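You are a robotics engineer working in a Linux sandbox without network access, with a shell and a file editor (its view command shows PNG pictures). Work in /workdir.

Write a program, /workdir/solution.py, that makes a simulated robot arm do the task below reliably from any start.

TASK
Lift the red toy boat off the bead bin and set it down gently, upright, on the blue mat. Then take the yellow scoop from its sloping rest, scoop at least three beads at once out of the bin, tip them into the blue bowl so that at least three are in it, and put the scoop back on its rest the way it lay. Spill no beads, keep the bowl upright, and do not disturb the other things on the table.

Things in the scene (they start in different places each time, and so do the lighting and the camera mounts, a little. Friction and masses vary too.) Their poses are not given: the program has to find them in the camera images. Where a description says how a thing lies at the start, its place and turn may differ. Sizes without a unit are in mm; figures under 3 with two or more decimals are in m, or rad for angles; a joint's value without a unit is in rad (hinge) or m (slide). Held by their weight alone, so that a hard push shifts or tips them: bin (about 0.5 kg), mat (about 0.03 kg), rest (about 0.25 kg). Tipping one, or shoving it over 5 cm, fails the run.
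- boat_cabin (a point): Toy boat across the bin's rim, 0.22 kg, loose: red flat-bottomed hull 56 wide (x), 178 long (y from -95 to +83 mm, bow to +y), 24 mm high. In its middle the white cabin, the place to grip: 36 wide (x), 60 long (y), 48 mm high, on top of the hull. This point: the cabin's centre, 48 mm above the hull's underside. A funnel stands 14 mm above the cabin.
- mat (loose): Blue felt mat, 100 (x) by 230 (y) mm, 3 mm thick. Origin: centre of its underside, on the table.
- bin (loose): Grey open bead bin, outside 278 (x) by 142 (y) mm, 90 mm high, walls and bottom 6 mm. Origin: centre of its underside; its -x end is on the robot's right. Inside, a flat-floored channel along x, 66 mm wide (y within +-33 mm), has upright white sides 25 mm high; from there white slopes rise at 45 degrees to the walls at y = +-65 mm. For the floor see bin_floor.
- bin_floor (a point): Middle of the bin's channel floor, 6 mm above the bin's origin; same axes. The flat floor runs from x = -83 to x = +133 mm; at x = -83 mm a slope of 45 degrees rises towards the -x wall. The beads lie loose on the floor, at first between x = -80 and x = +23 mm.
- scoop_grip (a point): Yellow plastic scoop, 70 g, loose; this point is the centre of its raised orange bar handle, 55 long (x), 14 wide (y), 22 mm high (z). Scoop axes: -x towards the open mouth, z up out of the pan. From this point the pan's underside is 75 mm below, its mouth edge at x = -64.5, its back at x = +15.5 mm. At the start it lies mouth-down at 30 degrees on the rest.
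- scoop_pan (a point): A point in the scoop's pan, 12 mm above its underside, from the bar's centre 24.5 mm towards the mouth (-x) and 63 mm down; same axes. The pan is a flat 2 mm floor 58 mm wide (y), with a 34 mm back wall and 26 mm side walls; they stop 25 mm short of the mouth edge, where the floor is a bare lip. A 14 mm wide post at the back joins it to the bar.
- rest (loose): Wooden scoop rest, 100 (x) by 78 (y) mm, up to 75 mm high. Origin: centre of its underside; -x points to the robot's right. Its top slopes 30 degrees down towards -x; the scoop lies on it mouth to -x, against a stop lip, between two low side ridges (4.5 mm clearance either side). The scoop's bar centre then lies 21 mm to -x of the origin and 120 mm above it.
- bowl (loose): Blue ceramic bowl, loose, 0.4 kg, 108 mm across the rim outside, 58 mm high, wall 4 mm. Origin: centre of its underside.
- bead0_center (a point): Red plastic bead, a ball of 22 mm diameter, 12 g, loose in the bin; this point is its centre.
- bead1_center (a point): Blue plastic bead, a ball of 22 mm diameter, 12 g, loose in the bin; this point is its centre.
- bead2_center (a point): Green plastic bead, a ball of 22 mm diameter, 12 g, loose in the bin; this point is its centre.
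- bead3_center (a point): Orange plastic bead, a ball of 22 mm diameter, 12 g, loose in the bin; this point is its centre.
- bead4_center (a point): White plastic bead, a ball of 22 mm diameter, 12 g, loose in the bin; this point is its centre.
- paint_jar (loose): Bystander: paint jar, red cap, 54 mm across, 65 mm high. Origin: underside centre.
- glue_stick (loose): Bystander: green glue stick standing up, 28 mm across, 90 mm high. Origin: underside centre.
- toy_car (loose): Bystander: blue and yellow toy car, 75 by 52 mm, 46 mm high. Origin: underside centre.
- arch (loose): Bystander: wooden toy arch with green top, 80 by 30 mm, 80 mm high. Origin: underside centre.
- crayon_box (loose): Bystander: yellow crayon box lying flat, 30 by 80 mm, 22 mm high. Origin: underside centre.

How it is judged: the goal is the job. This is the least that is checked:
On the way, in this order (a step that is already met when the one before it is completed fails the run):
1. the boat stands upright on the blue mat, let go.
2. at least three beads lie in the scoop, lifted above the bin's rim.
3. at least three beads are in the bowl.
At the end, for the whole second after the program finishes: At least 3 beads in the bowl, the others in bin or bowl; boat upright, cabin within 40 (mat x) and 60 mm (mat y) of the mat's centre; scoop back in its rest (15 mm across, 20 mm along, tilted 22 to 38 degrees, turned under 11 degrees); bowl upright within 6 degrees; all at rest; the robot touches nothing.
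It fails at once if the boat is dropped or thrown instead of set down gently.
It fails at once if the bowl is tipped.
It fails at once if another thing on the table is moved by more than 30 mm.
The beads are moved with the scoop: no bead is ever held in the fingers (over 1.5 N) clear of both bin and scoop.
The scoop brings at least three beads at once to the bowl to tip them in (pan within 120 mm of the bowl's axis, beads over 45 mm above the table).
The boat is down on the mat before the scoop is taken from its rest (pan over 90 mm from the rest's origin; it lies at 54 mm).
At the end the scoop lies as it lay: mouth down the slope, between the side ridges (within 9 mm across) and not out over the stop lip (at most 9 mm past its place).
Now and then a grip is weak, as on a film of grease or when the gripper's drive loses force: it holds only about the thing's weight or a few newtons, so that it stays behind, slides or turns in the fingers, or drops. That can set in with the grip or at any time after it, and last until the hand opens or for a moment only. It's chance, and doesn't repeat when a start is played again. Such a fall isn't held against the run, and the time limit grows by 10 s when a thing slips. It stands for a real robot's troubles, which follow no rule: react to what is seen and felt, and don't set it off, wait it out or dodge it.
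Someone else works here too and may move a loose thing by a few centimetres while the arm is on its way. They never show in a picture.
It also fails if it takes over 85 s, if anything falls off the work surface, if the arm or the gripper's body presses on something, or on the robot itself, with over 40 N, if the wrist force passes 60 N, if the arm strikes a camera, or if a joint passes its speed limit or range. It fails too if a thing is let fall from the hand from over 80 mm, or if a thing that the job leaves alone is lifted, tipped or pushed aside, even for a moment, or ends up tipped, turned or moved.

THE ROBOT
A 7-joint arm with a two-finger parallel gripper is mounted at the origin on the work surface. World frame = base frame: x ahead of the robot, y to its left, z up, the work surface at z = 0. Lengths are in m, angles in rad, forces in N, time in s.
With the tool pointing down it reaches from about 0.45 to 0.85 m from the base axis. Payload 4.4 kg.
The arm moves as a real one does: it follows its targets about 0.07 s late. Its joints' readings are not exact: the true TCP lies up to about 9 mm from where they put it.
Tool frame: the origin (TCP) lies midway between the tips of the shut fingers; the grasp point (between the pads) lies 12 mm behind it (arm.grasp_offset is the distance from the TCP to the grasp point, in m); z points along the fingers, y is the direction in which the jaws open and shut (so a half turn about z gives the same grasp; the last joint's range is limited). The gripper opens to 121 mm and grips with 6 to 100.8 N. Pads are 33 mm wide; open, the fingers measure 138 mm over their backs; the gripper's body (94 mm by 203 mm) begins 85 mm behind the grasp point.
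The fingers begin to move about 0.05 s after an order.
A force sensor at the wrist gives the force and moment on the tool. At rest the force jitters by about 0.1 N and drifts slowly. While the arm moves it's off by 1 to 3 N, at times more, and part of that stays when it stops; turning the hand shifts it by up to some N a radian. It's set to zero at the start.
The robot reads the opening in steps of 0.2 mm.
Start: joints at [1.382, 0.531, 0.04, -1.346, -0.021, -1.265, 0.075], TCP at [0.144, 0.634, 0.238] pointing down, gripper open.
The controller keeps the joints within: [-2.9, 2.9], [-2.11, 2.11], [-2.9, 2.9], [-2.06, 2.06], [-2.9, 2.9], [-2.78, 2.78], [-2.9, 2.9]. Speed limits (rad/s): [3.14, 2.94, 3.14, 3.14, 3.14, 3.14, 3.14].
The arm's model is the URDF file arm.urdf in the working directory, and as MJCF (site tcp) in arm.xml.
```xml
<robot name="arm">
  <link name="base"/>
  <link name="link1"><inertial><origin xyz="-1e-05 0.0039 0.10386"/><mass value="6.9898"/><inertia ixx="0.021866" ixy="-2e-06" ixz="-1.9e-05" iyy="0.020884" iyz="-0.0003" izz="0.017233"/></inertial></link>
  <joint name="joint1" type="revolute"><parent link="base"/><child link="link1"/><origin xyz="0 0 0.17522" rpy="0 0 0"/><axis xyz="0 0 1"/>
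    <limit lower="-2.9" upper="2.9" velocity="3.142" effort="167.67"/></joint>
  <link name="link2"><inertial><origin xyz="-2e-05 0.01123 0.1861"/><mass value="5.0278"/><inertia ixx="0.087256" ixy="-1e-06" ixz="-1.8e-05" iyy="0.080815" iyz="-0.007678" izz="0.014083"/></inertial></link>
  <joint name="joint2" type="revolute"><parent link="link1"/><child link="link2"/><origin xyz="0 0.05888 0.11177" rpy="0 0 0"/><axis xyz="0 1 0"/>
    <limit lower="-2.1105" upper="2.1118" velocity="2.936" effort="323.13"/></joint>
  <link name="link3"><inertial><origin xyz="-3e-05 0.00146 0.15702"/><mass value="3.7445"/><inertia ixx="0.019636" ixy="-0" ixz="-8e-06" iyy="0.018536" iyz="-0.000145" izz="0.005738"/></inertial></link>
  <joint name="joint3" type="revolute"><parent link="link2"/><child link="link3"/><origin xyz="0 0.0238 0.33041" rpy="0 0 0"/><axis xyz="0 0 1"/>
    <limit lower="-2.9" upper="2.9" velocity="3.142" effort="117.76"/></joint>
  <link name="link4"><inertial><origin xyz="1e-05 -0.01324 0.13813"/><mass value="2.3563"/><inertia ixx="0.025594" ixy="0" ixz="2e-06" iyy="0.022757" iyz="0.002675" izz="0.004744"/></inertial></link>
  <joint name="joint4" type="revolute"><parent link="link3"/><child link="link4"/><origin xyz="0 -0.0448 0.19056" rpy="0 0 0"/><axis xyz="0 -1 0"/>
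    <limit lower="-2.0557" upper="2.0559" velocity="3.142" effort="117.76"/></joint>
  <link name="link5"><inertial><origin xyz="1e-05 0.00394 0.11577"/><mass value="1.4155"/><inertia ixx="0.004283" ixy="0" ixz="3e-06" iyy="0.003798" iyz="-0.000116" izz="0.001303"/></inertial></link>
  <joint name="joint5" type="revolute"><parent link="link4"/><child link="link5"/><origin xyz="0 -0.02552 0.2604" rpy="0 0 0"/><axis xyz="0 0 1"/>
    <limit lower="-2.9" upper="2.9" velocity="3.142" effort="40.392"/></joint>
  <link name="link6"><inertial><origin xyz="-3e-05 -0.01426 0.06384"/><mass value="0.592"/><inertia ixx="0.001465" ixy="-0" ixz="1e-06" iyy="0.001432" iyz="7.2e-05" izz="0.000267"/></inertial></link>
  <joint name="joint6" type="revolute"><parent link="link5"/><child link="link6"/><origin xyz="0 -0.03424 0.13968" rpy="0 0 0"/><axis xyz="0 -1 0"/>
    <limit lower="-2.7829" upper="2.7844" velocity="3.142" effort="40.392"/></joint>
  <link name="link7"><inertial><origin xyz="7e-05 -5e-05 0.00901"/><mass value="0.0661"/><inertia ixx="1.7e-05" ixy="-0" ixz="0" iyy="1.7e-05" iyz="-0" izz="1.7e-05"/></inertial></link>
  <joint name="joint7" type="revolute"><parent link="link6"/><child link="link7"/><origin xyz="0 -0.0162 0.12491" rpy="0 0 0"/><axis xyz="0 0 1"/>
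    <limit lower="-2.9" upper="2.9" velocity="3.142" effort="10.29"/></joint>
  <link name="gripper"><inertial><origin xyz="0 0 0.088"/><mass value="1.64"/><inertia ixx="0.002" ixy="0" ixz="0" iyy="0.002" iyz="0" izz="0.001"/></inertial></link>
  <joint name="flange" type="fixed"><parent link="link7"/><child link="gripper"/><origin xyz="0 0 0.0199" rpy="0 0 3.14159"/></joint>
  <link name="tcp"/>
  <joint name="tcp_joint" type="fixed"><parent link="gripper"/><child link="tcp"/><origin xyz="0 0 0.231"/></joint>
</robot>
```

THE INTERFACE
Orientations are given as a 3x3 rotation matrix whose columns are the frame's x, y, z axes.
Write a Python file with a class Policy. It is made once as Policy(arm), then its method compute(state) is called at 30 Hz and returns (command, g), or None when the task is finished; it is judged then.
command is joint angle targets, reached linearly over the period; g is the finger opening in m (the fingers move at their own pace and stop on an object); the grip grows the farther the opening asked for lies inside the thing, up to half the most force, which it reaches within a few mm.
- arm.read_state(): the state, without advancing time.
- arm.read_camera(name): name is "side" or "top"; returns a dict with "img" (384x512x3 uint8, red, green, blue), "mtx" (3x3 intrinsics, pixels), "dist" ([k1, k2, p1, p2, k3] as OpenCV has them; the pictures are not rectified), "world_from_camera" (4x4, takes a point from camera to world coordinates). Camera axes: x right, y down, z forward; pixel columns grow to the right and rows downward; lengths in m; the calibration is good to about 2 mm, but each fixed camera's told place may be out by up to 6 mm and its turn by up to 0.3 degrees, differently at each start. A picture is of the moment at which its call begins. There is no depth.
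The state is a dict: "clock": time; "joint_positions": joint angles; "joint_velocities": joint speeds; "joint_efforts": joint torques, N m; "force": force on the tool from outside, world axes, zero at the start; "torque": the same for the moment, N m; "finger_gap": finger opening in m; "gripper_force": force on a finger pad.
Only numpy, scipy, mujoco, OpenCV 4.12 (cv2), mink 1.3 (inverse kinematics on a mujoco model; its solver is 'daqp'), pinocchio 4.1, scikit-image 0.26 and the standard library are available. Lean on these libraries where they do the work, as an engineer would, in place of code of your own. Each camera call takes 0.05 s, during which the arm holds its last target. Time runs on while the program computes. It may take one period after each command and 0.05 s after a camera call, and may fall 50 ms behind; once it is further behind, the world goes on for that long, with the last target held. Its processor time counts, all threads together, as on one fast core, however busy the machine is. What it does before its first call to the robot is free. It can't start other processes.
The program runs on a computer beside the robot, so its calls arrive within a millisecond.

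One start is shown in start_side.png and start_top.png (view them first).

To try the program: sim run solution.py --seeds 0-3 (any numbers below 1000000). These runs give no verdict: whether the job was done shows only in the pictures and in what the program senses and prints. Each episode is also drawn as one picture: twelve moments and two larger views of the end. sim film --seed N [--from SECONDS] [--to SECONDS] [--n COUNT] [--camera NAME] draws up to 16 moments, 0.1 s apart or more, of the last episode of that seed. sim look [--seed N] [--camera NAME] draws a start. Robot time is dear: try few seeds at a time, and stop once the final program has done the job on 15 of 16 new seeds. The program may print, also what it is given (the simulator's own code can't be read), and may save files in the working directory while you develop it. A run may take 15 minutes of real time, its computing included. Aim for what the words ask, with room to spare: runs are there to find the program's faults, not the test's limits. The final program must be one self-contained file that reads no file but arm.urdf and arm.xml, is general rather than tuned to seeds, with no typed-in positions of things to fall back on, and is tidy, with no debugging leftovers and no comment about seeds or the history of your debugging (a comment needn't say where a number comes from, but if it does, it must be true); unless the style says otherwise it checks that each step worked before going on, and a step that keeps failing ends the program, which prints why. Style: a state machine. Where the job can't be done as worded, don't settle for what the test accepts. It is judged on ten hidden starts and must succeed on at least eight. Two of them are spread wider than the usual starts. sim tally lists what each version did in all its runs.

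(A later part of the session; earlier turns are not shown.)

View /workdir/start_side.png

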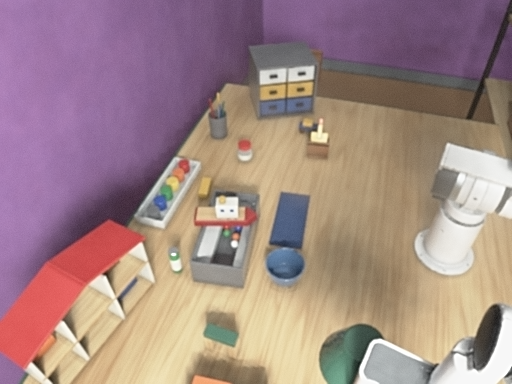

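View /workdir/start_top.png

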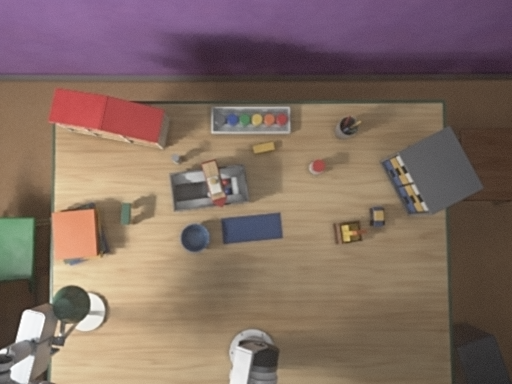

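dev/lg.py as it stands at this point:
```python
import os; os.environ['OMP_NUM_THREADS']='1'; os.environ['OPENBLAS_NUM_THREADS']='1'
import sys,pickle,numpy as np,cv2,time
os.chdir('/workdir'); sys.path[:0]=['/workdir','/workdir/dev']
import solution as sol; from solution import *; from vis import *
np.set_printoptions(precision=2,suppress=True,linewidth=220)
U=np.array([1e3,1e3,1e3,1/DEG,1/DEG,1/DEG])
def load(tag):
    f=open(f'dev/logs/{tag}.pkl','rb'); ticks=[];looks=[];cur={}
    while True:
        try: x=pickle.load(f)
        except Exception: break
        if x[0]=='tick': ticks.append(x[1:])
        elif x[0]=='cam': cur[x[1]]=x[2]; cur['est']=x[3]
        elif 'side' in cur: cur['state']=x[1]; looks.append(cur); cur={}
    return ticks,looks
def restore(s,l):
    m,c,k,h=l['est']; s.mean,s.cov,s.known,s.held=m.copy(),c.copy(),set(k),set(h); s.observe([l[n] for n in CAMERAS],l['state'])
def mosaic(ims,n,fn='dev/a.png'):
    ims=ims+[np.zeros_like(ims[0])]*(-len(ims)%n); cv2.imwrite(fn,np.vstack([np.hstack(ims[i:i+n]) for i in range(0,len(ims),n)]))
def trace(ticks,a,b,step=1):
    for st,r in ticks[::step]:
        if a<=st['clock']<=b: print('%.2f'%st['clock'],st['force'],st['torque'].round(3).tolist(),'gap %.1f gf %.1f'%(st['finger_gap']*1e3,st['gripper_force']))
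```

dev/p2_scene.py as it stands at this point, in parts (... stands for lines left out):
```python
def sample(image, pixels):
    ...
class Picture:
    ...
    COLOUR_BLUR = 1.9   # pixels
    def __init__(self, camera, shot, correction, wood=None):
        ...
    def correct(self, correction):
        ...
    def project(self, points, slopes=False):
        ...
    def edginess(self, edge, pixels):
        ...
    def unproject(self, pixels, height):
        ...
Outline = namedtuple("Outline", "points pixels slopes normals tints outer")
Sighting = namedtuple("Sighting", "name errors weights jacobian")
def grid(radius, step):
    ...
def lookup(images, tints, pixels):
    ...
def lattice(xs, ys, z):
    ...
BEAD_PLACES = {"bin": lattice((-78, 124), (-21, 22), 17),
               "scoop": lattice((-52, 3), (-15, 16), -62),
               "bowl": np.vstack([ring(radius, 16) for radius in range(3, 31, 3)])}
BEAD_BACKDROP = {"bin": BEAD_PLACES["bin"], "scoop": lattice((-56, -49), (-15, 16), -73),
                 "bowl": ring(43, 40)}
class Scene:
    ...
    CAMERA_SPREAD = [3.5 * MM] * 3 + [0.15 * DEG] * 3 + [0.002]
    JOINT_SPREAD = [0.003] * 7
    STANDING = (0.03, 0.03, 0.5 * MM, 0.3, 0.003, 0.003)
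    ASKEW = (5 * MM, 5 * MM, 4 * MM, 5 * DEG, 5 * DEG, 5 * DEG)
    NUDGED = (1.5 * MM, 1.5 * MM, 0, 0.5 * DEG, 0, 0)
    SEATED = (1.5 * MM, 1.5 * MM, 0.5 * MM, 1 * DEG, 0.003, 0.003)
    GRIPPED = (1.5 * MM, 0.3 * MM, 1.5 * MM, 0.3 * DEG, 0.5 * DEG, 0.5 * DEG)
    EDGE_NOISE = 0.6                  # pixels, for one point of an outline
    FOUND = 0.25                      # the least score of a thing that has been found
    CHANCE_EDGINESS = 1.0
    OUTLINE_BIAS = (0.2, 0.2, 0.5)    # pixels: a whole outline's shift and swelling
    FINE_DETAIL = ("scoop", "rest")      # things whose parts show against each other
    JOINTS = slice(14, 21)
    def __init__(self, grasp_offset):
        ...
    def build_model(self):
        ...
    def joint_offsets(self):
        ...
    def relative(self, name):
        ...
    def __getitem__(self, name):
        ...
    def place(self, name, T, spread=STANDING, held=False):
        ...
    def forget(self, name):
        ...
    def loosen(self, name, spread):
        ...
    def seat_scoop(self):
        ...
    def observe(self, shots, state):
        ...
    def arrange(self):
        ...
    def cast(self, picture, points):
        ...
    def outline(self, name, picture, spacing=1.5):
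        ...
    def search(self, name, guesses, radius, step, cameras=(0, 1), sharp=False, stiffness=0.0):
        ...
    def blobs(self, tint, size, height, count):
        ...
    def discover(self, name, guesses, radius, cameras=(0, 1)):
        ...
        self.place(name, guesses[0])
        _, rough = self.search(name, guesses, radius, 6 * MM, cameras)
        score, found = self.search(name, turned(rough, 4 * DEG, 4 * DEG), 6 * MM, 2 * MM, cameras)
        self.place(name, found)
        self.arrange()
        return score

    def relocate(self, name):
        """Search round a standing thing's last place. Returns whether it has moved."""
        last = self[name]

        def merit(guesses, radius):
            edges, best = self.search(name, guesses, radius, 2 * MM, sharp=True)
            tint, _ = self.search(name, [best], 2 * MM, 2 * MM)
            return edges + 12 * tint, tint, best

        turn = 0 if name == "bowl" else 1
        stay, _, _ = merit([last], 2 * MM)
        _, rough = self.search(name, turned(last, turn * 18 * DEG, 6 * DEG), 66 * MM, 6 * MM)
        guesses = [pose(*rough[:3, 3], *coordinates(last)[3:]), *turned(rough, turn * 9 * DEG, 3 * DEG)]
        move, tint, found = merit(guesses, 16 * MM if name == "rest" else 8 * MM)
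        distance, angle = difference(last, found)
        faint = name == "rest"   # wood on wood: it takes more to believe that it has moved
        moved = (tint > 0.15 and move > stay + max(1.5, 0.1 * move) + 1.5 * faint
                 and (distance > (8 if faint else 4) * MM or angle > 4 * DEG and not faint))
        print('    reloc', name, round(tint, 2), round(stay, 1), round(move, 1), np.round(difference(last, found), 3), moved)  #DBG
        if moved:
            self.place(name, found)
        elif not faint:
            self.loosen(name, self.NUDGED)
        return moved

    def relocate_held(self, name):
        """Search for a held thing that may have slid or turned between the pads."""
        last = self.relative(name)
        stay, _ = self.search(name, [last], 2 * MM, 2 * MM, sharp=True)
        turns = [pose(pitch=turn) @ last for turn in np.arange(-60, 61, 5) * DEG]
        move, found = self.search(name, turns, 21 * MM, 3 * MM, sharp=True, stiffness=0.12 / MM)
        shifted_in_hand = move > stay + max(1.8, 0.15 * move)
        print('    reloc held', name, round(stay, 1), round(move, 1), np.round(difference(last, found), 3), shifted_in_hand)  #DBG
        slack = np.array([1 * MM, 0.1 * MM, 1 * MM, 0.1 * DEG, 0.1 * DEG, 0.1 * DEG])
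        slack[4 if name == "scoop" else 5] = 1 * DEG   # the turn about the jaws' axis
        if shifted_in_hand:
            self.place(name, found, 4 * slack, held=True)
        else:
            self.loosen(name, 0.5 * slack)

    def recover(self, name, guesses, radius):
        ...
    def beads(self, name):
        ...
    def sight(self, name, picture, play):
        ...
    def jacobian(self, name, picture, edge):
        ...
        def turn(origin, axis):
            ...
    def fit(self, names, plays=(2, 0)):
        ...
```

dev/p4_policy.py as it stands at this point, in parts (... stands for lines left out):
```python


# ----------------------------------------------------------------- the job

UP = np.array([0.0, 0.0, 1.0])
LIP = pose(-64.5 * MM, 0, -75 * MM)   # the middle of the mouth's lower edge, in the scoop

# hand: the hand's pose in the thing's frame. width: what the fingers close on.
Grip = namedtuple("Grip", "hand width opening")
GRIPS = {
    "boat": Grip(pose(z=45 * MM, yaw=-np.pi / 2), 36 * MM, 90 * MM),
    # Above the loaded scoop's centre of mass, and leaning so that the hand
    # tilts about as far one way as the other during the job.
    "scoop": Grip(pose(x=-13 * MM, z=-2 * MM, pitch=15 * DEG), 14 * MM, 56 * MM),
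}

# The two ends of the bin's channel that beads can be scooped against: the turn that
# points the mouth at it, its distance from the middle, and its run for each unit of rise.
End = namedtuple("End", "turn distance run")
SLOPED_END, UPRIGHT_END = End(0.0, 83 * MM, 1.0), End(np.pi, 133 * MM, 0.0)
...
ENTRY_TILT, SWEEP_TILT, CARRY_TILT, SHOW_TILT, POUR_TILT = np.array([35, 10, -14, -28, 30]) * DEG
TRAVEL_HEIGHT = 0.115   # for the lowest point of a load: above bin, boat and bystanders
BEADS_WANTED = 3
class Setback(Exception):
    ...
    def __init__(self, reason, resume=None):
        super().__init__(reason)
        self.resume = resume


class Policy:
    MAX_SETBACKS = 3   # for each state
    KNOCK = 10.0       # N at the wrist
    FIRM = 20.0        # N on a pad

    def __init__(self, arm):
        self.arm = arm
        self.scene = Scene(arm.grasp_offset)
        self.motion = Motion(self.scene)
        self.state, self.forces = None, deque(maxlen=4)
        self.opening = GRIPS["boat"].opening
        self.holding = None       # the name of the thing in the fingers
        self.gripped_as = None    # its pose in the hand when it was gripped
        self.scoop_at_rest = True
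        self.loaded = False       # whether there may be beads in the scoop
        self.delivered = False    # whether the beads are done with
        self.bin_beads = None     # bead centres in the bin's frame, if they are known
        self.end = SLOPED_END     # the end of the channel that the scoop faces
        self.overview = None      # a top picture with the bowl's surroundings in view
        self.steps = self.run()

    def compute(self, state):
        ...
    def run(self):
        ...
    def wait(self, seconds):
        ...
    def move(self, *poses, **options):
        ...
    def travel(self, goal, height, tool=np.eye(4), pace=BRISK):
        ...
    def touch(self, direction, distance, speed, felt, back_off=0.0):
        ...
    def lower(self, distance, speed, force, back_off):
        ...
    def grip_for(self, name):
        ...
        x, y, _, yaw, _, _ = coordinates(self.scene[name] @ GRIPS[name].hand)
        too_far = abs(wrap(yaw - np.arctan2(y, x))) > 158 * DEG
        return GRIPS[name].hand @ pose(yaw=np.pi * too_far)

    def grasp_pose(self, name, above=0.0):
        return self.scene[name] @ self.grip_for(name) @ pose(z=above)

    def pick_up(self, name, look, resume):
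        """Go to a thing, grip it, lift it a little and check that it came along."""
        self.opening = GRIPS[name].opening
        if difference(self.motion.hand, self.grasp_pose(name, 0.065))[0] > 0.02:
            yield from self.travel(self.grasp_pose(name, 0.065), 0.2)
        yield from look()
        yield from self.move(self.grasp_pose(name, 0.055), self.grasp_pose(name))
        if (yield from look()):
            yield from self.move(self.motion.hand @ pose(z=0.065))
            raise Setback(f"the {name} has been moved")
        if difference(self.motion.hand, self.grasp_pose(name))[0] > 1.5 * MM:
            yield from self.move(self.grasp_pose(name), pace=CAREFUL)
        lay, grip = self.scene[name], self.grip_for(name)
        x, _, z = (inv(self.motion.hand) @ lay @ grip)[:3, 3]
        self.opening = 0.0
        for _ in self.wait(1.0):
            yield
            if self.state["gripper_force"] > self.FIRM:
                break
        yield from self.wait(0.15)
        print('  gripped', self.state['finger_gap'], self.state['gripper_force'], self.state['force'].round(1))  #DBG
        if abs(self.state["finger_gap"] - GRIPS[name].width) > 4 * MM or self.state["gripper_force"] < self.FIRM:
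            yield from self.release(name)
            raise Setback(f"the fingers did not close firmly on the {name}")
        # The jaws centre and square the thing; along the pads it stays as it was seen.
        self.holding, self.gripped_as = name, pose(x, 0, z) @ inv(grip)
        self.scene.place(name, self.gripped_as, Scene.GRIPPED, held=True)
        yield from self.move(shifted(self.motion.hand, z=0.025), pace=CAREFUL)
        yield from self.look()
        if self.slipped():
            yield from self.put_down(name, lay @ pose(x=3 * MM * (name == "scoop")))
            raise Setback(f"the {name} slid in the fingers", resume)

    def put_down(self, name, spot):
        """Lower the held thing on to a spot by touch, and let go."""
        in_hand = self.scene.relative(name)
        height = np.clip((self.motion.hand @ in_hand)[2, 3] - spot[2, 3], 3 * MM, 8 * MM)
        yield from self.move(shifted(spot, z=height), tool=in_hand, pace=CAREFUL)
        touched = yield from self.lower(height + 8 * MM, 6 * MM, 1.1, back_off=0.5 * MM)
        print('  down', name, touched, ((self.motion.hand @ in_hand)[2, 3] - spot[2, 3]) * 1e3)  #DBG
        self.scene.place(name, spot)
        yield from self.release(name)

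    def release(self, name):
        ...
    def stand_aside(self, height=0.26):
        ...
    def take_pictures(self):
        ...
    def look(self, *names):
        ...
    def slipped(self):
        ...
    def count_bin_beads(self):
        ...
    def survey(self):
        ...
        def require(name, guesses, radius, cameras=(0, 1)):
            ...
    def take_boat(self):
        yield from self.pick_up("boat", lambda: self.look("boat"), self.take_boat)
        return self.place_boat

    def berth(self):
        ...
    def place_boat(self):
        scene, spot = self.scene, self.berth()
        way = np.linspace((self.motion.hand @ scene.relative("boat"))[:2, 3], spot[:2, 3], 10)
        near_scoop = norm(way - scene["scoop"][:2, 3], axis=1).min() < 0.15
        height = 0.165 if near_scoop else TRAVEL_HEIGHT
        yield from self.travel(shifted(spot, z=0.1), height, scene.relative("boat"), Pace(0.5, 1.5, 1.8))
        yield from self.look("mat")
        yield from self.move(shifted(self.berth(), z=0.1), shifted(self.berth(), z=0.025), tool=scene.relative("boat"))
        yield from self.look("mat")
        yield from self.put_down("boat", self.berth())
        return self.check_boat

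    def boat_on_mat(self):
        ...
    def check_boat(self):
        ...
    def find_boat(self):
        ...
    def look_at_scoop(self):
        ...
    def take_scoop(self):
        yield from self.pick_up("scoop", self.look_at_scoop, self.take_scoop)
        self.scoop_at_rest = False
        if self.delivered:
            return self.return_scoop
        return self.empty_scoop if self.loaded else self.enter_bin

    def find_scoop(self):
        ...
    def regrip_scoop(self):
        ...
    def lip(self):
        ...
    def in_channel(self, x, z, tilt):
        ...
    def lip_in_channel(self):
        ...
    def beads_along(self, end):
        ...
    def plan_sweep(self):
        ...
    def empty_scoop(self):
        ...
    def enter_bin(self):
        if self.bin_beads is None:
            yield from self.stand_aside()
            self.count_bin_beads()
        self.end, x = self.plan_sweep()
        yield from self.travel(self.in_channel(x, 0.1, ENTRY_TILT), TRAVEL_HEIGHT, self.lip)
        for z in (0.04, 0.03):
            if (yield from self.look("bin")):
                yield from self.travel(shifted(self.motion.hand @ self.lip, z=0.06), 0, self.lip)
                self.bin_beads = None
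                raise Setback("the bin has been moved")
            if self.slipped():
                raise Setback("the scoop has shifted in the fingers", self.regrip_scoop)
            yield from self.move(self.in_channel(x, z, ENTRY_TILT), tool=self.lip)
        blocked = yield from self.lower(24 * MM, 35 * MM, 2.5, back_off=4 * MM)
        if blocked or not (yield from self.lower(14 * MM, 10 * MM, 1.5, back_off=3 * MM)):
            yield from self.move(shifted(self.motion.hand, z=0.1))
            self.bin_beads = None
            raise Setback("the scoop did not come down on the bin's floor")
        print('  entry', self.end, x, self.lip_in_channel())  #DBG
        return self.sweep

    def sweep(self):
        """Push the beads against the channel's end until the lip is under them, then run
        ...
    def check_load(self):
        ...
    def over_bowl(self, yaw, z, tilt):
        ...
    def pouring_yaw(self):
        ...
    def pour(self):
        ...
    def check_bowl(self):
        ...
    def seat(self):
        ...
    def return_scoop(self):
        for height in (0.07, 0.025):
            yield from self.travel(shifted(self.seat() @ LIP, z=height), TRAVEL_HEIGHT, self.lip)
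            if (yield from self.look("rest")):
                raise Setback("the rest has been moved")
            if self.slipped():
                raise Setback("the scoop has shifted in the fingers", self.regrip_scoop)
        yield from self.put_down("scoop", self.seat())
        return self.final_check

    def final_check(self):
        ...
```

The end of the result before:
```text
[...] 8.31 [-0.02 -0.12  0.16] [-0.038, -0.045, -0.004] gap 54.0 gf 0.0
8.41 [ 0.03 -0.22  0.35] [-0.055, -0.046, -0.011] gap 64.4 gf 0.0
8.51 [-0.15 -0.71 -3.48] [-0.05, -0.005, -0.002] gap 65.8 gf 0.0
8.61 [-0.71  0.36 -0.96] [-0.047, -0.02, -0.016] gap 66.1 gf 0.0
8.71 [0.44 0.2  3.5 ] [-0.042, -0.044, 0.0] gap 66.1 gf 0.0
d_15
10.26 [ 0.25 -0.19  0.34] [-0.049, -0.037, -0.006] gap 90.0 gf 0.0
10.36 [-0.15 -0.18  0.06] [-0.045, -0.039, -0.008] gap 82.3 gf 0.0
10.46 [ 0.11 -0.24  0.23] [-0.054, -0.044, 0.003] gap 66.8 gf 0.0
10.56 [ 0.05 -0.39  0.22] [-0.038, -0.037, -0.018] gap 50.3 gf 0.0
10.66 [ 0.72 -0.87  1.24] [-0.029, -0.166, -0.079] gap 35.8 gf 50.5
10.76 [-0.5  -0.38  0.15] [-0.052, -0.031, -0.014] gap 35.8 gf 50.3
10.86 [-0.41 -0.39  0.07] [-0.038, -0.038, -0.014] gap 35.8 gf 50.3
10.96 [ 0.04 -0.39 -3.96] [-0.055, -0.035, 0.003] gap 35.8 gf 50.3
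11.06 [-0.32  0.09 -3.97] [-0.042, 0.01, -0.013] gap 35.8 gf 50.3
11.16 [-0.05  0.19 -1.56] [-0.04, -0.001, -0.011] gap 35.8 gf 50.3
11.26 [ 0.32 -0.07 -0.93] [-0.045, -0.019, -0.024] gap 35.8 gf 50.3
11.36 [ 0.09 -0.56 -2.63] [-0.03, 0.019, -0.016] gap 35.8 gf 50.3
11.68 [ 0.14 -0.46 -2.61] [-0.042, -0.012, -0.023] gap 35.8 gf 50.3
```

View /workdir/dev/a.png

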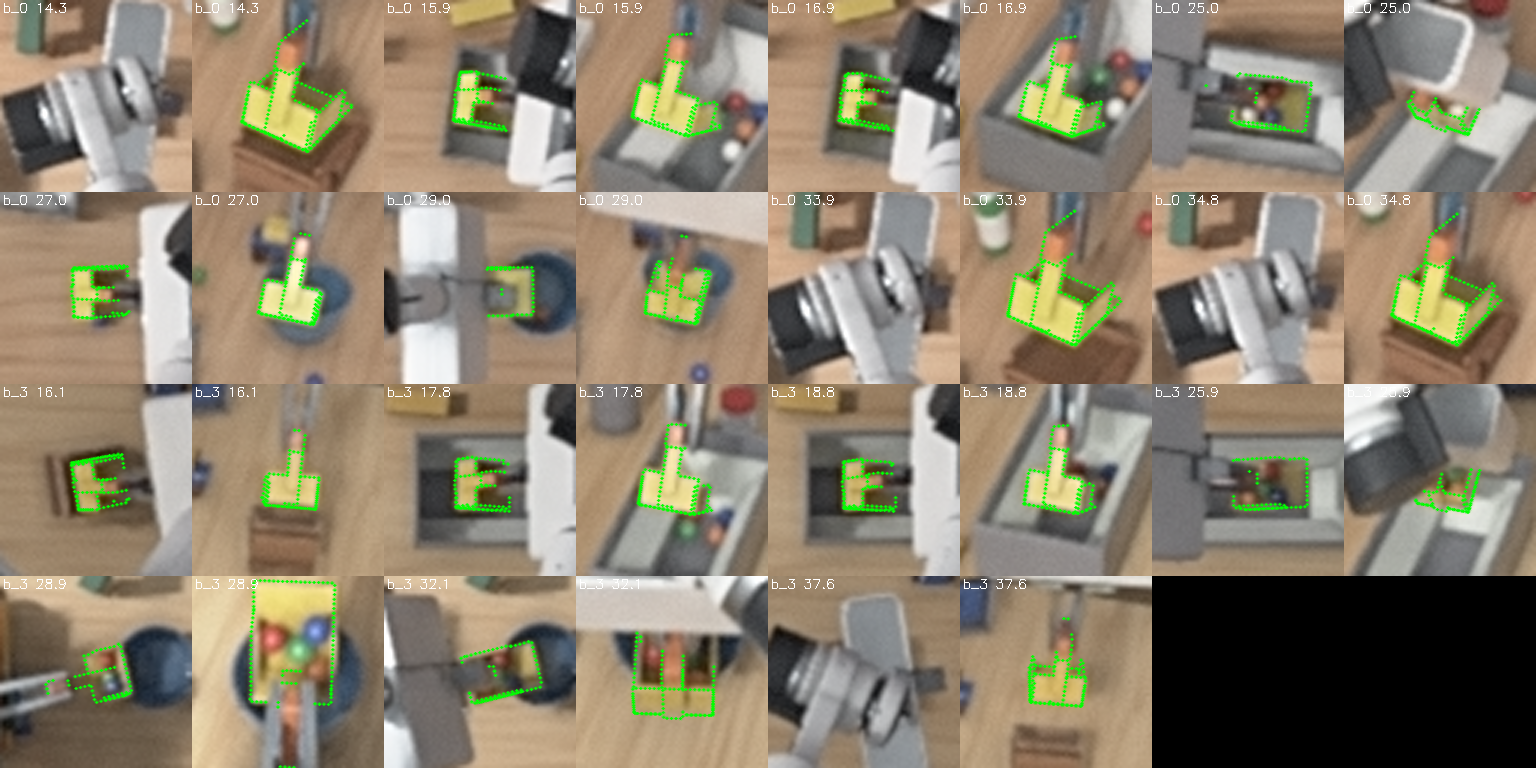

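```bash
cd /workdir/dev; python - <<'E'
from lg import *
import glob
for f in sorted(glob.glob('dev/logs/*.pkl')):
    tag=f.split('/')[-1][:-4]; T,L=load(tag); firm=False; ev=[]; cur=None
    for st,r in T:
        if r is None: break
        if r[1]>0.001: 
            firm=False
            if cur: ev.append(cur); cur=None
            continue
        if st['gripper_force']>45: 
            firm=True
            if cur: ev.append(cur); cur=None
        elif firm:
            cur=cur or [st['clock'],0,99,st['finger_gap']*1e3]; cur[1]=st['clock']; cur[2]=min(cur[2],st['gripper_force'])
    print(tag,np.round(ev,2).tolist())
E
grep -h 'look.*scoop' out_d.txt | sed 's/.*look \([0-9.]*\).*scoop.: (\([0-9.]*\), \(\[[^]]*\]\).*/\1 \2 \3/' | awk '{x=$3; gsub(/[\[,]/,"",x); if (x<100) print}' | head -100
```

```text
a_0 []
b_0 []
b_1 []
b_2 []
b_3 []
c_4 []
c_5 []
c_6 []
c_7 []
d_10 []
d_11 [[16.26, 19.63, 2.5, 13.79], [22.38, 22.55, 10.73, 13.79]]
d_12 []
d_13 []
d_14 []
d_15 [[5.03, 8.07, 5.48, 35.82]]
d_8 []
d_9 []
31.6 0.85 [10.7, 0.5, 2.9, 0.1, -15.2, 0.0]
35.0 0.84 [10.1, 0.5, 3.3, 0.1, -16.7, 0.0]
37.2 0.83 [10.6, 0.4, 3.4, 0.2, -16.8, 0.0]
38.0 0.82 [10.7, 0.4, 3.6, 0.3, -16.9, 0.0]
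38.9 0.84 [10.6, 0.4, 3.1, 0.4, -17.1, -0.0]
17.8 0.82 [10.8, 0.1, 4.5, -0.2, -15.3, 0.4]
18.9 0.81 [10.5, 0.1, 4.0, -0.2, -14.9, 0.4]
31.1 0.86 [10.6, 0.2, 4.0, -0.2, -15.3, 0.4]
25.1 0.81 [10.8, 0.2, 3.5, 0.2, -14.7, 0.9]
26.2 0.8 [10.9, 0.2, 3.7, 0.3, -14.2, 1.0]
34.8 0.8 [10.3, 0.3, 3.9, 0.3, -14.5, 0.9]
36.0 0.77 [10.2, 0.3, 3.9, 0.4, -14.7, 0.9]
45.3 0.79 [10.4, 0.4, 3.9, 0.4, -12.5, 0.7]
46.0 0.8 [10.9, 0.4, 4.4, 0.4, -13.0, 0.6]
17.7 0.82 [10.5, 0.4, 4.7, 0.1, -15.7, 0.3]
18.8 0.83 [10.3, 0.6, 5.0, 0.0, -15.5, 0.4]
38.2 0.84 [10.0, 0.8, 4.5, 0.0, -14.6, 0.3]
39.1 0.86 [10.2, 0.8, 4.0, 0.1, -14.8, 0.3]
38.4 0.74 [10.8, 0.3, 4.0, -0.0, -16.7, 0.4]
39.5 0.72 [10.5, 0.3, 4.2, -0.0, -15.9, 0.4]
```

```bash
cd /workdir/dev; cat > t12.py <<'E'
from lg import *
import glob,itertools
rows={}
for f in sorted(glob.glob('dev/logs/[abcd]_*.pkl')):
    tag=f.split('/')[-1][:-4]
    if tag[0] in 'a': continue
    T,L=load(tag); s=Scene(.0115); m=L[1]['est'][0]
    print(tag,*[f"{n}{(m[s.slot[n]]*U)[[0,1,3]].round().astype(int)}" for n in ('mat','bin','boat','rest','bowl')], (coordinates(inv(pose(*m[s.slot['bin']]))@pose(*m[s.slot['boat']]))*U)[[0,1,3]].round())
E
python t12.py; cat dry.py; sim --help 2>&1 | head -30
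```

```text
b_0 mat[440 119  -6] bin[629 -19  81] boat[628   0  88] rest[583 387  83] bowl[ 446 -291   -3] [19.  4.  6.]
b_1 mat[439 -34   0] bin[616  63  97] boat[619  50  95] rest[ 464 -257   91] bowl[460 368   3] [-13.  -2.  -3.]
b_2 mat[479  20  -4] bin[637  14  83] boat[635  19  72] rest[501 341  92] bowl[ 623 -220    4] [  5.   3. -11.]
b_3 mat[467 -23   0] bin[ 658 -132   91] boat[ 660 -156   84] rest[ 390 -327  100] bowl[469 371   7] [-24.  -2.  -8.]
c_4 mat[456  51   0] bin[ 648 -104   83] boat[651 -99  75] rest[ 460 -244   87] bowl[581 198   4] [ 5. -2. -7.]
c_5 mat[430 158  -3] bin[614  77  86] boat[615  50  76] rest[530 392  97] bowl[ 477 -388    2] [-28.  -3. -11.]
c_6 mat[425 -33   4] bin[645  73  88] boat[646 102  84] rest[484 229  96] bowl[ 552 -271   -7] [28.  1. -4.]
c_7 mat[416  99  -3] bin[573  73  86] boat[569  60  93] rest[ 579 -256   92] bowl[551 406  -7] [-13.   3.   7.]
d_10 mat[430 -43  -2] bin[611 -25  84] boat[617 -25  91] rest[ 523 -290  100] bowl[401 248  -2] [ 1. -5.  7.]
d_11 mat[453  96   0] bin[648  95  82] boat[642  74  72] rest[ 601 -373   97] bowl[482 347   0] [-21.   4. -10.]
d_12 mat[499 -58   1] bin[691 138  85] boat[695 127  76] rest[555 380  88] bowl[ 458 -365   -6] [-11.  -6.  -8.]
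d_13 mat[399 167   4] bin[653 -46  86] boat[647 -72  73] rest[602 230  88] bowl[ 518 -366    0] [-26.   4. -13.]
d_14 mat[ 420 -107   -5] bin[635   6  96] boat[635  15 101] rest[ 423 -341   91] bowl[480 269   2] [ 8. -1.  5.]
d_15 mat[422  -8   4] bin[686 -76  82] boat[694 -73  78] rest[ 457 -314   99] bowl[444 311   4] [ 4. -7. -4.]
d_8 mat[426 -92  -3] bin[577 130  95] boat[578 153  92] rest[ 516 -304   88] bowl[403 201  -2] [23. -3. -3.]
d_9 mat[ 444 -120   -5] bin[ 621 -123   95] boat[ 616 -110  105] rest[427 318  97] bowl[ 468 -310    0] [14.  4. 11.]
# kinematic dry run on a saved start: no robot time
import sys,os,pickle,numpy as np,time; os.chdir('/workdir'); sys.path.insert(0,'/workdir'); import solution as sol
d=pickle.load(open('dev/starts/s%s.pkl'%sys.argv[1],'rb'))
class A:
    grasp_offset=.0115
    def read_camera(s,n): return d[n][0]
    def read_state(s): return d['state']
class P(sol.Policy):
    def look(s,*a):
        s.scene.joints=s.motion.command; s.scene.arrange(); s.matched=dict.fromkeys(sol.SHAPES,1); yield from s.wait(.35); return False
    def touch(s,dirn,dist,speed,force,back_off=0):
        if speed>.02: yield from super().touch(dirn,dist,speed,force,back_off); return False
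        yield from super().touch(dirn,.006,speed,force,back_off); return True
    def look_at_scoop(s): return (yield from s.look())
    def check_load(s):
        s.scene.beads=lambda n:([np.zeros(3)]*(0 if n=="bin" else 4),1.)
        return (yield from super().check_load())
p=P(A()); st=dict(d['state']); Q=[]; err=[0]
aim=p.motion.aim
def aim2(h):
    yield from aim(h); err.append(sol.difference(h,p.motion.hand)[0])
p.motion.aim=aim2
t=time.process_time()
while (r:=p.compute(st)) is not None:
    w=.036 if 'boat' in p.steps.gi_yieldfrom.__name__ else .014
    g=st['finger_gap']+np.clip(max(r[1],w)-st['finger_gap'],-.005,.005)
    st=dict(st,clock=st['clock']+1/30,joint_positions=r[0],finger_gap=g,gripper_force=50*(g<w+1e-4)); Q.append(r[0])
Q=np.array(Q); print('DRY',round(len(Q)/30,1),'ikerr %.1f'%(max(err)*1e3),Q.min(0).round(2),Q.max(0).round(2),(abs(np.diff(Q,axis=0)).max(0)*30).round(2))
usage: sim [-h] {run,look,film,tally} ...

positional arguments:
  {run,look,film,tally}

options:
  -h, --help            show this help message and exit
```

```bash
cd /workdir/dev; nproc; cat > t13.py <<'E'
from lg import *
import glob, multiprocessing as mp
def cand(s,name):
    last=s.relative(name)
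    e0,p0=s.search(name,[last],2*MM,2*MM,sharp=True); t0,_=s.search(name,[p0],2*MM,2*MM)
    turns=[pose(pitch=t)@last for t in np.arange(-60,61,5)*DEG]
    out=[]
    for g in turns:
        e,p=s.search(name,[g],27*MM,3*MM,sharp=True,stiffness=0.08/MM)
        out.append((e,p))
    out.sort(key=lambda r:-r[0]); res=[]
    for e,p in out[:4]:
        e2,p2=s.search(name,[p],2*MM,2*MM,sharp=True); t,_=s.search(name,[p2],2*MM,2*MM)
        res.append((e,e2,t,p2))
    return (e0,t0,p0),res
P=[(0,0,0),(0,25,0),(0,10,0),(0,0,12),(0,0,-20),(3,6,35),(8,0,0)]
def job(tag):
    T,L=load(tag); s=Scene(.0115); s.observe([L[0][n] for n in CAMERAS],L[0]['state']); R=[]
    for l in L[1:]:
        h=l['est'][3]-{'housing'}
        if not h or l['state']['gripper_force']<20: continue
        n=h.pop(); restore(s,l); s.fit(['housing'],(6,0)); true=s.relative(n)
        for x,z,a in P:
            pr=pose(x*MM,0,z*MM,pitch=a*DEG)@true; s.mean[s.slot[n]]=coordinates(pr)
            R.append((tag,l['state']['clock'],n,(x,z,a),true,pr,*cand(s,n)))
    return R
if __name__=='__main__':
    tags=[f.split('/')[-1][:-4] for f in sorted(glob.glob('dev/logs/[cd]_*.pkl'))]
    R=sum(mp.Pool(os.cpu_count()).map(job,tags),[]); pickle.dump(R,open('dev/held.pkl','wb')); print(len(R))
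E
time python t13.py
```

```text
4
1239
/workdir/dev/t13.py:9: UserWarning: Gimbal lock detected. Setting third angle to zero since it is not possible to uniquely determine all angles.
  e,p=s.search(name,[g],27*MM,3*MM,sharp=True,stiffness=0.08/MM)
/workdir/dev/t13.py:9: UserWarning: Gimbal lock detected. Setting third angle to zero since it is not possible to uniquely determine all angles.
  e,p=s.search(name,[g],27*MM,3*MM,sharp=True,stiffness=0.08/MM)
/workdir/dev/t13.py:9: UserWarning: Gimbal lock detected. Setting third angle to zero since it is not possible to uniquely determine all angles.
  e,p=s.search(name,[g],27*MM,3*MM,sharp=True,stiffness=0.08/MM)
/workdir/dev/t13.py:9: UserWarning: Gimbal lock detected. Setting third angle to zero since it is not possible to uniquely determine all angles.
  e,p=s.search(name,[g],27*MM,3*MM,sharp=True,stiffness=0.08/MM)

real	1m11.678s
user	4m9.626s
sys	0m0.366s
```

```bash
cd /workdir/dev; cat > t14.py <<'E'
from lg import *
R=pickle.load(open('dev/held.pkl','rb'))
def err(a,b): d,t=difference(inv(a),inv(b)); return d/MM,t/DEG
for w in (0,6,12,20):
  for name in ('boat','scoop'):
    null=[];det={}
    for tag,t,n,P,true,pr,(e0,t0,p0),res in R:
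        if n!=name: continue
        e,e2,tt,p=max(res,key=lambda r:r[0]+w*r[2])
        m=e+w*tt-(e0+w*t0); d,a=err(p,true)
        if P==(0,0,0): null.append((round(m,1),tag,round(t,1),round(d),round(a)))
        else: det.setdefault(P,[]).append((m,d<6 and a<8))
    null.sort(reverse=True); th=max(null[0][0]+.7,1.8)
    print(w,name,[tuple(map(str,x)) for x in null[:3]],'th',th)
    print('    ',{P:(round(np.mean([m>th for m,ok in v]),2).item(),round(np.mean([m>th and ok for m,ok in v]),2).item()) for P,v in det.items()})
E
python t14.py
```

```text
0 boat [('1.3', 'c_5', '5.4', '9', '5'), ('0.8', 'd_9', '5.6', '8', '0'), ('0.8', 'c_5', '8.9', '3', '15')] th 2.0
     {(0, 25, 0): (0.64, 0.25), (0, 10, 0): (0.08, 0.0), (0, 0, 12): (0.22, 0.19), (0, 0, -20): (0.58, 0.33), (3, 6, 35): (0.36, 0.25), (8, 0, 0): (0.0, 0.0)}
0 scoop [('0.9', 'd_8', '18.9', '7', '5'), ('0.8', 'd_9', '38.3', '3', '10'), ('0.6', 'c_7', '47.1', '5', '10')] th 1.8
     {(0, 25, 0): (0.89, 0.67), (0, 10, 0): (0.63, 0.47), (0, 0, 12): (0.83, 0.74), (0, 0, -20): (0.96, 0.85), (3, 6, 35): (0.91, 0.75), (8, 0, 0): (0.46, 0.33)}
6 boat [('1.4', 'c_5', '5.4', '9', '5'), ('0.8', 'd_9', '5.6', '8', '0'), ('0.8', 'c_4', '9.4', '3', '15')] th 2.0999999999999996
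     {(0, 25, 0): (1.0, 0.33), (0, 10, 0): (0.03, 0.0), (0, 0, 12): (0.28, 0.19), (0, 0, -20): (0.86, 0.47), (3, 6, 35): (0.47, 0.31), (8, 0, 0): (0.03, 0.0)}
6 scoop [('1.0', 'd_9', '38.3', '3', '10'), ('1.0', 'd_8', '18.9', '7', '5'), ('0.8', 'd_9', '37.5', '3', '10')] th 1.8
     {(0, 25, 0): (0.91, 0.72), (0, 10, 0): (0.64, 0.45), (0, 0, 12): (0.87, 0.73), (0, 0, -20): (0.95, 0.82), (3, 6, 35): (0.94, 0.7), (8, 0, 0): (0.52, 0.36)}
12 boat [('1.6', 'c_5', '5.4', '9', '5'), ('0.9', 'c_4', '9.4', '3', '15'), ('0.8', 'd_9', '5.6', '8', '0')] th 2.3
     {(0, 25, 0): (1.0, 0.33), (0, 10, 0): (0.06, 0.0), (0, 0, 12): (0.31, 0.22), (0, 0, -20): (0.94, 0.53), (3, 6, 35): (0.5, 0.33), (8, 0, 0): (0.06, 0.03)}
12 scoop [('1.3', 'd_9', '37.5', '3', '15'), ('1.1', 'd_9', '38.3', '3', '10'), ('1.1', 'd_8', '18.9', '7', '5')] th 2.0
     {(0, 25, 0): (0.92, 0.72), (0, 10, 0): (0.64, 0.4), (0, 0, 12): (0.88, 0.7), (0, 0, -20): (0.94, 0.74), (3, 6, 35): (0.96, 0.65), (8, 0, 0): (0.52, 0.35)}
20 boat [('1.9', 'c_5', '5.4', '9', '5'), ('1.2', 'c_4', '9.4', '3', '15'), ('0.8', 'd_9', '5.6', '8', '0')] th 2.5999999999999996
     {(0, 25, 0): (1.0, 0.33), (0, 10, 0): (0.08, 0.0), (0, 0, 12): (0.31, 0.22), (0, 0, -20): (1.0, 0.58), (3, 6, 35): (0.58, 0.36), (8, 0, 0): (0.17, 0.08)}
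20 scoop [('1.9', 'd_9', '37.5', '3', '15'), ('1.8', 'c_5', '27.0', '9', '15'), ('1.4', 'd_9', '38.3', '3', '10')] th 2.5999999999999996
     {(0, 25, 0): (0.91, 0.7), (0, 10, 0): (0.62, 0.33), (0, 0, 12): (0.87, 0.65), (0, 0, -20): (0.94, 0.69), (3, 6, 35): (0.92, 0.61), (8, 0, 0): (0.39, 0.26)}
```

```bash
cd /workdir/dev; cat > t14.py <<'E'
from lg import *
R=pickle.load(open('dev/held.pkl','rb'))
def err(a,b): d,t=difference(inv(a),inv(b)); return d/MM,t/DEG
for w,k in ((12,1),(12,4)):
  for name in ('boat','scoop'):
    null=[];det={}
    for tag,t,n,P,true,pr,(e0,t0,p0),res in R:
        if n!=name: continue
        e,e2,tt,p=max(res[:k],key=lambda r:r[0]+w*r[2])
        m=e+w*tt-(e0+w*t0); d,a=err(p,true)
        if P==(0,0,0): null.append((round(m,1),tag,round(t,1),round(d),round(a)))
        else: det.setdefault(P,[]).append((m,d<8 and a<11))
    null.sort(reverse=True); th=2.5
    print(w,k,name,[tuple(map(str,x)) for x in null[:3]],'th',th)
    print('    ',{P:(round(np.mean([m>th for m,ok in v]),2).item(),round(np.mean([m>th and ok for m,ok in v]),2).item()) for P,v in det.items()})
import glob
for f in sorted(glob.glob('dev/logs/[cd]_*.pkl')):
    tag=f.split('/')[-1][:-4]; T,L=load(tag); s=Scene(.0115)
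    i=[k for k,l in enumerate(L) if 'boat' in l['est'][3]][0]
    def F(t): 
        x=[np.r_[st['force'],st['torque']] for st,r in T if t-.08<st['clock']<t+.45 and r[1]==[rr for ss,rr in T if ss['clock']<t][-1][1]]; return np.mean(x,0)
    a=np.r_[L[i-1]['state']['force'],L[i-1]['state']['torque']]; b=np.r_[L[i]['state']['force'],L[i]['state']['torque']]
    yaw=L[i-1]['est'][0][s.slot['boat']][3]; d=b-a; tx=d[3]*np.cos(yaw)+d[4]*np.sin(yaw); fy=-d[0]*np.sin(yaw)+d[1]*np.cos(yaw)
    print(tag,d[:3],'tx %.3f fy %.2f'%(tx,fy),'y %.1f'%(tx/-2.2*1e3))
E
python t14.py
```

```text
12 1 boat [('1.6', 'c_5', '5.4', '9', '5'), ('0.9', 'c_4', '9.4', '3', '15'), ('0.8', 'd_9', '5.6', '8', '0')] th 2.5
     {(0, 25, 0): (0.97, 0.28), (0, 10, 0): (0.0, 0.0), (0, 0, 12): (0.28, 0.19), (0, 0, -20): (0.94, 0.5), (3, 6, 35): (0.44, 0.33), (8, 0, 0): (0.03, 0.0)}
12 1 scoop [('1.1', 'd_9', '38.3', '3', '10'), ('1.1', 'd_8', '18.9', '7', '5'), ('0.9', 'd_10', '16.2', '7', '5')] th 2.5
     {(0, 25, 0): (0.89, 0.74), (0, 10, 0): (0.62, 0.57), (0, 0, 12): (0.83, 0.77), (0, 0, -20): (0.93, 0.89), (3, 6, 35): (0.9, 0.81), (8, 0, 0): (0.37, 0.34)}
12 4 boat [('1.6', 'c_5', '5.4', '9', '5'), ('0.9', 'c_4', '9.4', '3', '15'), ('0.8', 'd_9', '5.6', '8', '0')] th 2.5
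     {(0, 25, 0): (1.0, 0.36), (0, 10, 0): (0.0, 0.0), (0, 0, 12): (0.28, 0.19), (0, 0, -20): (0.94, 0.56), (3, 6, 35): (0.5, 0.39), (8, 0, 0): (0.03, 0.0)}
12 4 scoop [('1.3', 'd_9', '37.5', '3', '15'), ('1.1', 'd_9', '38.3', '3', '10'), ('1.1', 'd_8', '18.9', '7', '5')] th 2.5
     {(0, 25, 0): (0.9, 0.79), (0, 10, 0): (0.62, 0.54), (0, 0, 12): (0.83, 0.74), (0, 0, -20): (0.93, 0.84), (3, 6, 35): (0.9, 0.77), (8, 0, 0): (0.37, 0.34)}
c_4 [-0.36  0.23 -2.27] tx 0.014 fy 0.41 y -6.3
c_5 [ 0.24  0.24 -3.11] tx -0.016 fy -0.17 y 7.1
c_6 [-0.09 -0.19 -2.27] tx 0.011 fy 0.07 y -4.9
c_7 [ 0.24 -0.16 -2.27] tx 0.013 fy -0.23 y -5.7
d_10 [-0.14 -0.09 -2.08] tx -0.000 fy 0.14 y 0.1
d_11 [-0.28 -0.31 -1.95] tx 0.004 fy 0.16 y -1.7
d_12 [ 0.08 -0.21 -3.37] tx 0.021 fy -0.13 y -9.7
d_13 [-0.08  0.03 -2.25] tx -0.000 fy 0.08 y 0.1
d_14 [-0.   -0.23 -2.85] tx 0.020 fy 0.04 y -8.9
d_15 [0.44 0.28 0.33] tx -0.021 fy -0.37 y 9.7
d_8 [-0.12 -0.05 -2.08] tx -0.026 fy 0.12 y 11.6
d_9 [ 0.07  0.06 -2.89] tx 0.028 fy -0.08 y -12.9
```

```bash
cd /workdir/dev; cp -r /workdir/dev/p?_*.py /tmp/ ; python - <<'E'
import re
def sub(fn,a,b,n=1):
    s=open(fn).read(); assert s.count(a)>=1,(fn,a); assert n is None or s.count(a)==n,(s.count(a),a); open(fn,'w').write(s.replace(a,b))
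S='p2_scene.py'; P='p4_policy.py'
sub(S,'''    def relocate(self, name):
        """Search round a standing thing's last place. Returns whether it has moved."""
        last = self[name]

        def merit(guesses, radius):
            edges, best = self.search(name, guesses, radius, 2 * MM, sharp=True)
            tint, _ = self.search(name, [best], 2 * MM, 2 * MM)
            return edges + 12 * tint, tint, best

        turn = 0 if name == "bowl" else 1
        stay, _, _ = merit([last], 2 * MM)
''','''    def weigh(self, name, guesses, radius=2 * MM, step=2 * MM, stiffness=0.0):
        """Search by edges. Returns the evidence of edges and tint together, that of tint
        alone, and the pose found."""
        edges, best = self.search(name, guesses, radius, step, sharp=True, stiffness=stiffness)
        tint, _ = self.search(name, [best], 2 * MM, 2 * MM)
        return edges + 12 * tint, tint, best

    def relocate(self, name):
        """Search round a standing thing's last place. Returns whether it has moved."""
        last, turn = self[name], name != "bowl"
        stay, _, _ = self.weigh(name, [last])
''')
sub(S,'''merit(guesses, 16 * MM if name == "rest" else 8 * MM)''','''self.weigh(name, guesses, 16 * MM if name == "rest" else 8 * MM)''')
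sub(S,'''        stay, _ = self.search(name, [last], 2 * MM, 2 * MM, sharp=True)
        turns = [pose(pitch=turn) @ last for turn in np.arange(-60, 61, 5) * DEG]
        move, found = self.search(name, turns, 21 * MM, 3 * MM, sharp=True, stiffness=0.12 / MM)
        shifted_in_hand = move > stay + max(1.8, 0.15 * move)
''','''        stay, _, _ = self.weigh(name, [last])
        # The boat hangs level from its cabin; the scoop is tilted, and can swing.
        turns = np.arange(-50, 51, 5) * DEG if name == "scoop" else [0.0]
        move, _, found = self.weigh(name, [pose(pitch=turn) @ last for turn in turns],
                                    27 * MM, 3 * MM, stiffness=0.08 / MM)
        shifted_in_hand = move > stay + 2.5
''')
sub(P,'''# hand: the hand's pose in the thing's frame. width: what the fingers close on.
Grip = namedtuple("Grip", "hand width opening")
GRIPS = {
    "boat": Grip(pose(z=45 * MM, yaw=-np.pi / 2), 36 * MM, 90 * MM),
    # Above the loaded scoop's centre of mass, and leaning so that the hand
    # tilts about as far one way as the other during the job.
''','''# hand: the hand's pose in the thing's frame, about above its centre of mass.
# width: what the fingers close on.
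Grip = namedtuple("Grip", "hand width opening")
GRIPS = {
    "boat": Grip(pose(y=-5 * MM, z=45 * MM, yaw=-np.pi / 2), 36 * MM, 90 * MM),
    # Leaning, so that the hand tilts about as far one way as the other during the job.
''')
sub(P,'''    FIRM = 20.0        # N on a pad
''','''    FIRM = 40.0        # N on a pad
    BOAT_WEIGHT = 2.2  # N
''')
sub(P,'''        self.scoop_at_rest = True
        self.loaded = False       # whether there may be beads in the scoop
''','''        self.matched = {}         # for each thing last looked at, how well its outline fitted
        self.scoop_at_rest = True
        self.loaded = False       # whether there may be beads in the scoop
        self.poured = False       # whether there may be beads in the bowl
''')
sub(P,'''        x, _, z = (inv(self.motion.hand) @ lay @ grip)[:3, 3]
        self.opening = 0.0
''','''        x, _, z = (inv(self.motion.hand) @ lay @ grip)[:3, 3]
        unloaded, self.opening = self.state["force"], 0.0
''')
sub(P,'''        if self.slipped():
            yield from self.put_down(name, lay @ pose(x=3 * MM * (name == "scoop")))
            raise Setback(f"the {name} slid in the fingers", resume)

    def put_down(self, name, spot):
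        """Lower the held thing on to a spot by touch, and let go."""
        in_hand = self.scene.relative(name)
        height = np.clip((self.motion.hand @ in_hand)[2, 3] - spot[2, 3], 3 * MM, 8 * MM)
        yield from self.move(shifted(spot, z=height), tool=in_hand, pace=CAREFUL)
        touched = yield from self.lower(height + 8 * MM, 6 * MM, 1.1, back_off=0.5 * MM)
        print('  down', name, touched, ((self.motion.hand @ in_hand)[2, 3] - spot[2, 3]) * 1e3)  #DBG
        self.scene.place(name, spot)
        yield from self.release(name)
''','''        weight = unloaded[2] - self.state["force"][2]
        if self.slipped() or name == "boat" and weight < self.BOAT_WEIGHT / 2:
            yield from self.lower(26 * MM, 15 * MM, 1.5, back_off=1 * MM)
            self.scene.place(name, lay)
            yield from self.release(name)
            raise Setback(f"the {name} slid in the fingers as it was lifted")

    def put_down(self, name, spot, height):
        """Lower the held thing by touch from a height above a spot, and let go. It may touch
        early, having slid down the fingers, and a weak grip may not let the touch be felt."""
        yield from self.move(shifted(spot, z=height), tool=self.scene.relative(name), pace=CAREFUL)
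        yield from self.lower(height - 7 * MM, 25 * MM, 2.5, back_off=3 * MM)
        to_go = (self.motion.hand @ self.gripped_as)[2, 3] - spot[2, 3]
        touched = yield from self.lower(max(to_go, 7 * MM) + 10 * MM, 6 * MM, 1.1, back_off=0.5 * MM)
        print('  down', name, touched, ((self.motion.hand @ self.scene.relative(name))[2, 3] - spot[2, 3]) * 1e3)  #DBG
        if not touched and not self.slipped():
            yield from self.move(shifted(self.motion.hand, z=0.06))
            raise Setback(f"the {name} touched nothing where it should have come down")
        self.scene.place(name, spot)
        yield from self.release(name)
''')
sub(P,'def pick_up(self, name, look, resume):','def pick_up(self, name, look):')
sub(P,'lambda: self.look("boat"), self.take_boat)','lambda: self.look("boat"))')
sub(P,'self.look_at_scoop, self.take_scoop)','self.look_at_scoop)')
sub(P,'''shifted(self.berth(), z=0.025), tool=scene.relative("boat"))
        yield from self.look("mat")
        yield from self.put_down("boat", self.berth())''','''shifted(self.berth(), z=0.03), tool=scene.relative("boat"))
        yield from self.look("mat")
        yield from self.put_down("boat", self.berth(), 0.03)''')
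sub(P,'self.put_down("scoop", self.seat())','self.put_down("scoop", self.seat(), 0.025)')
E
grep -n "slipped()" p4_policy.py
```

```text
172:        if self.slipped() or name == "boat" and weight < self.BOAT_WEIGHT / 2:
186:        if not touched and not self.slipped():
435:            if self.slipped():
470:        if self.slipped():
524:        if self.slipped():
551:            if self.slipped():
```

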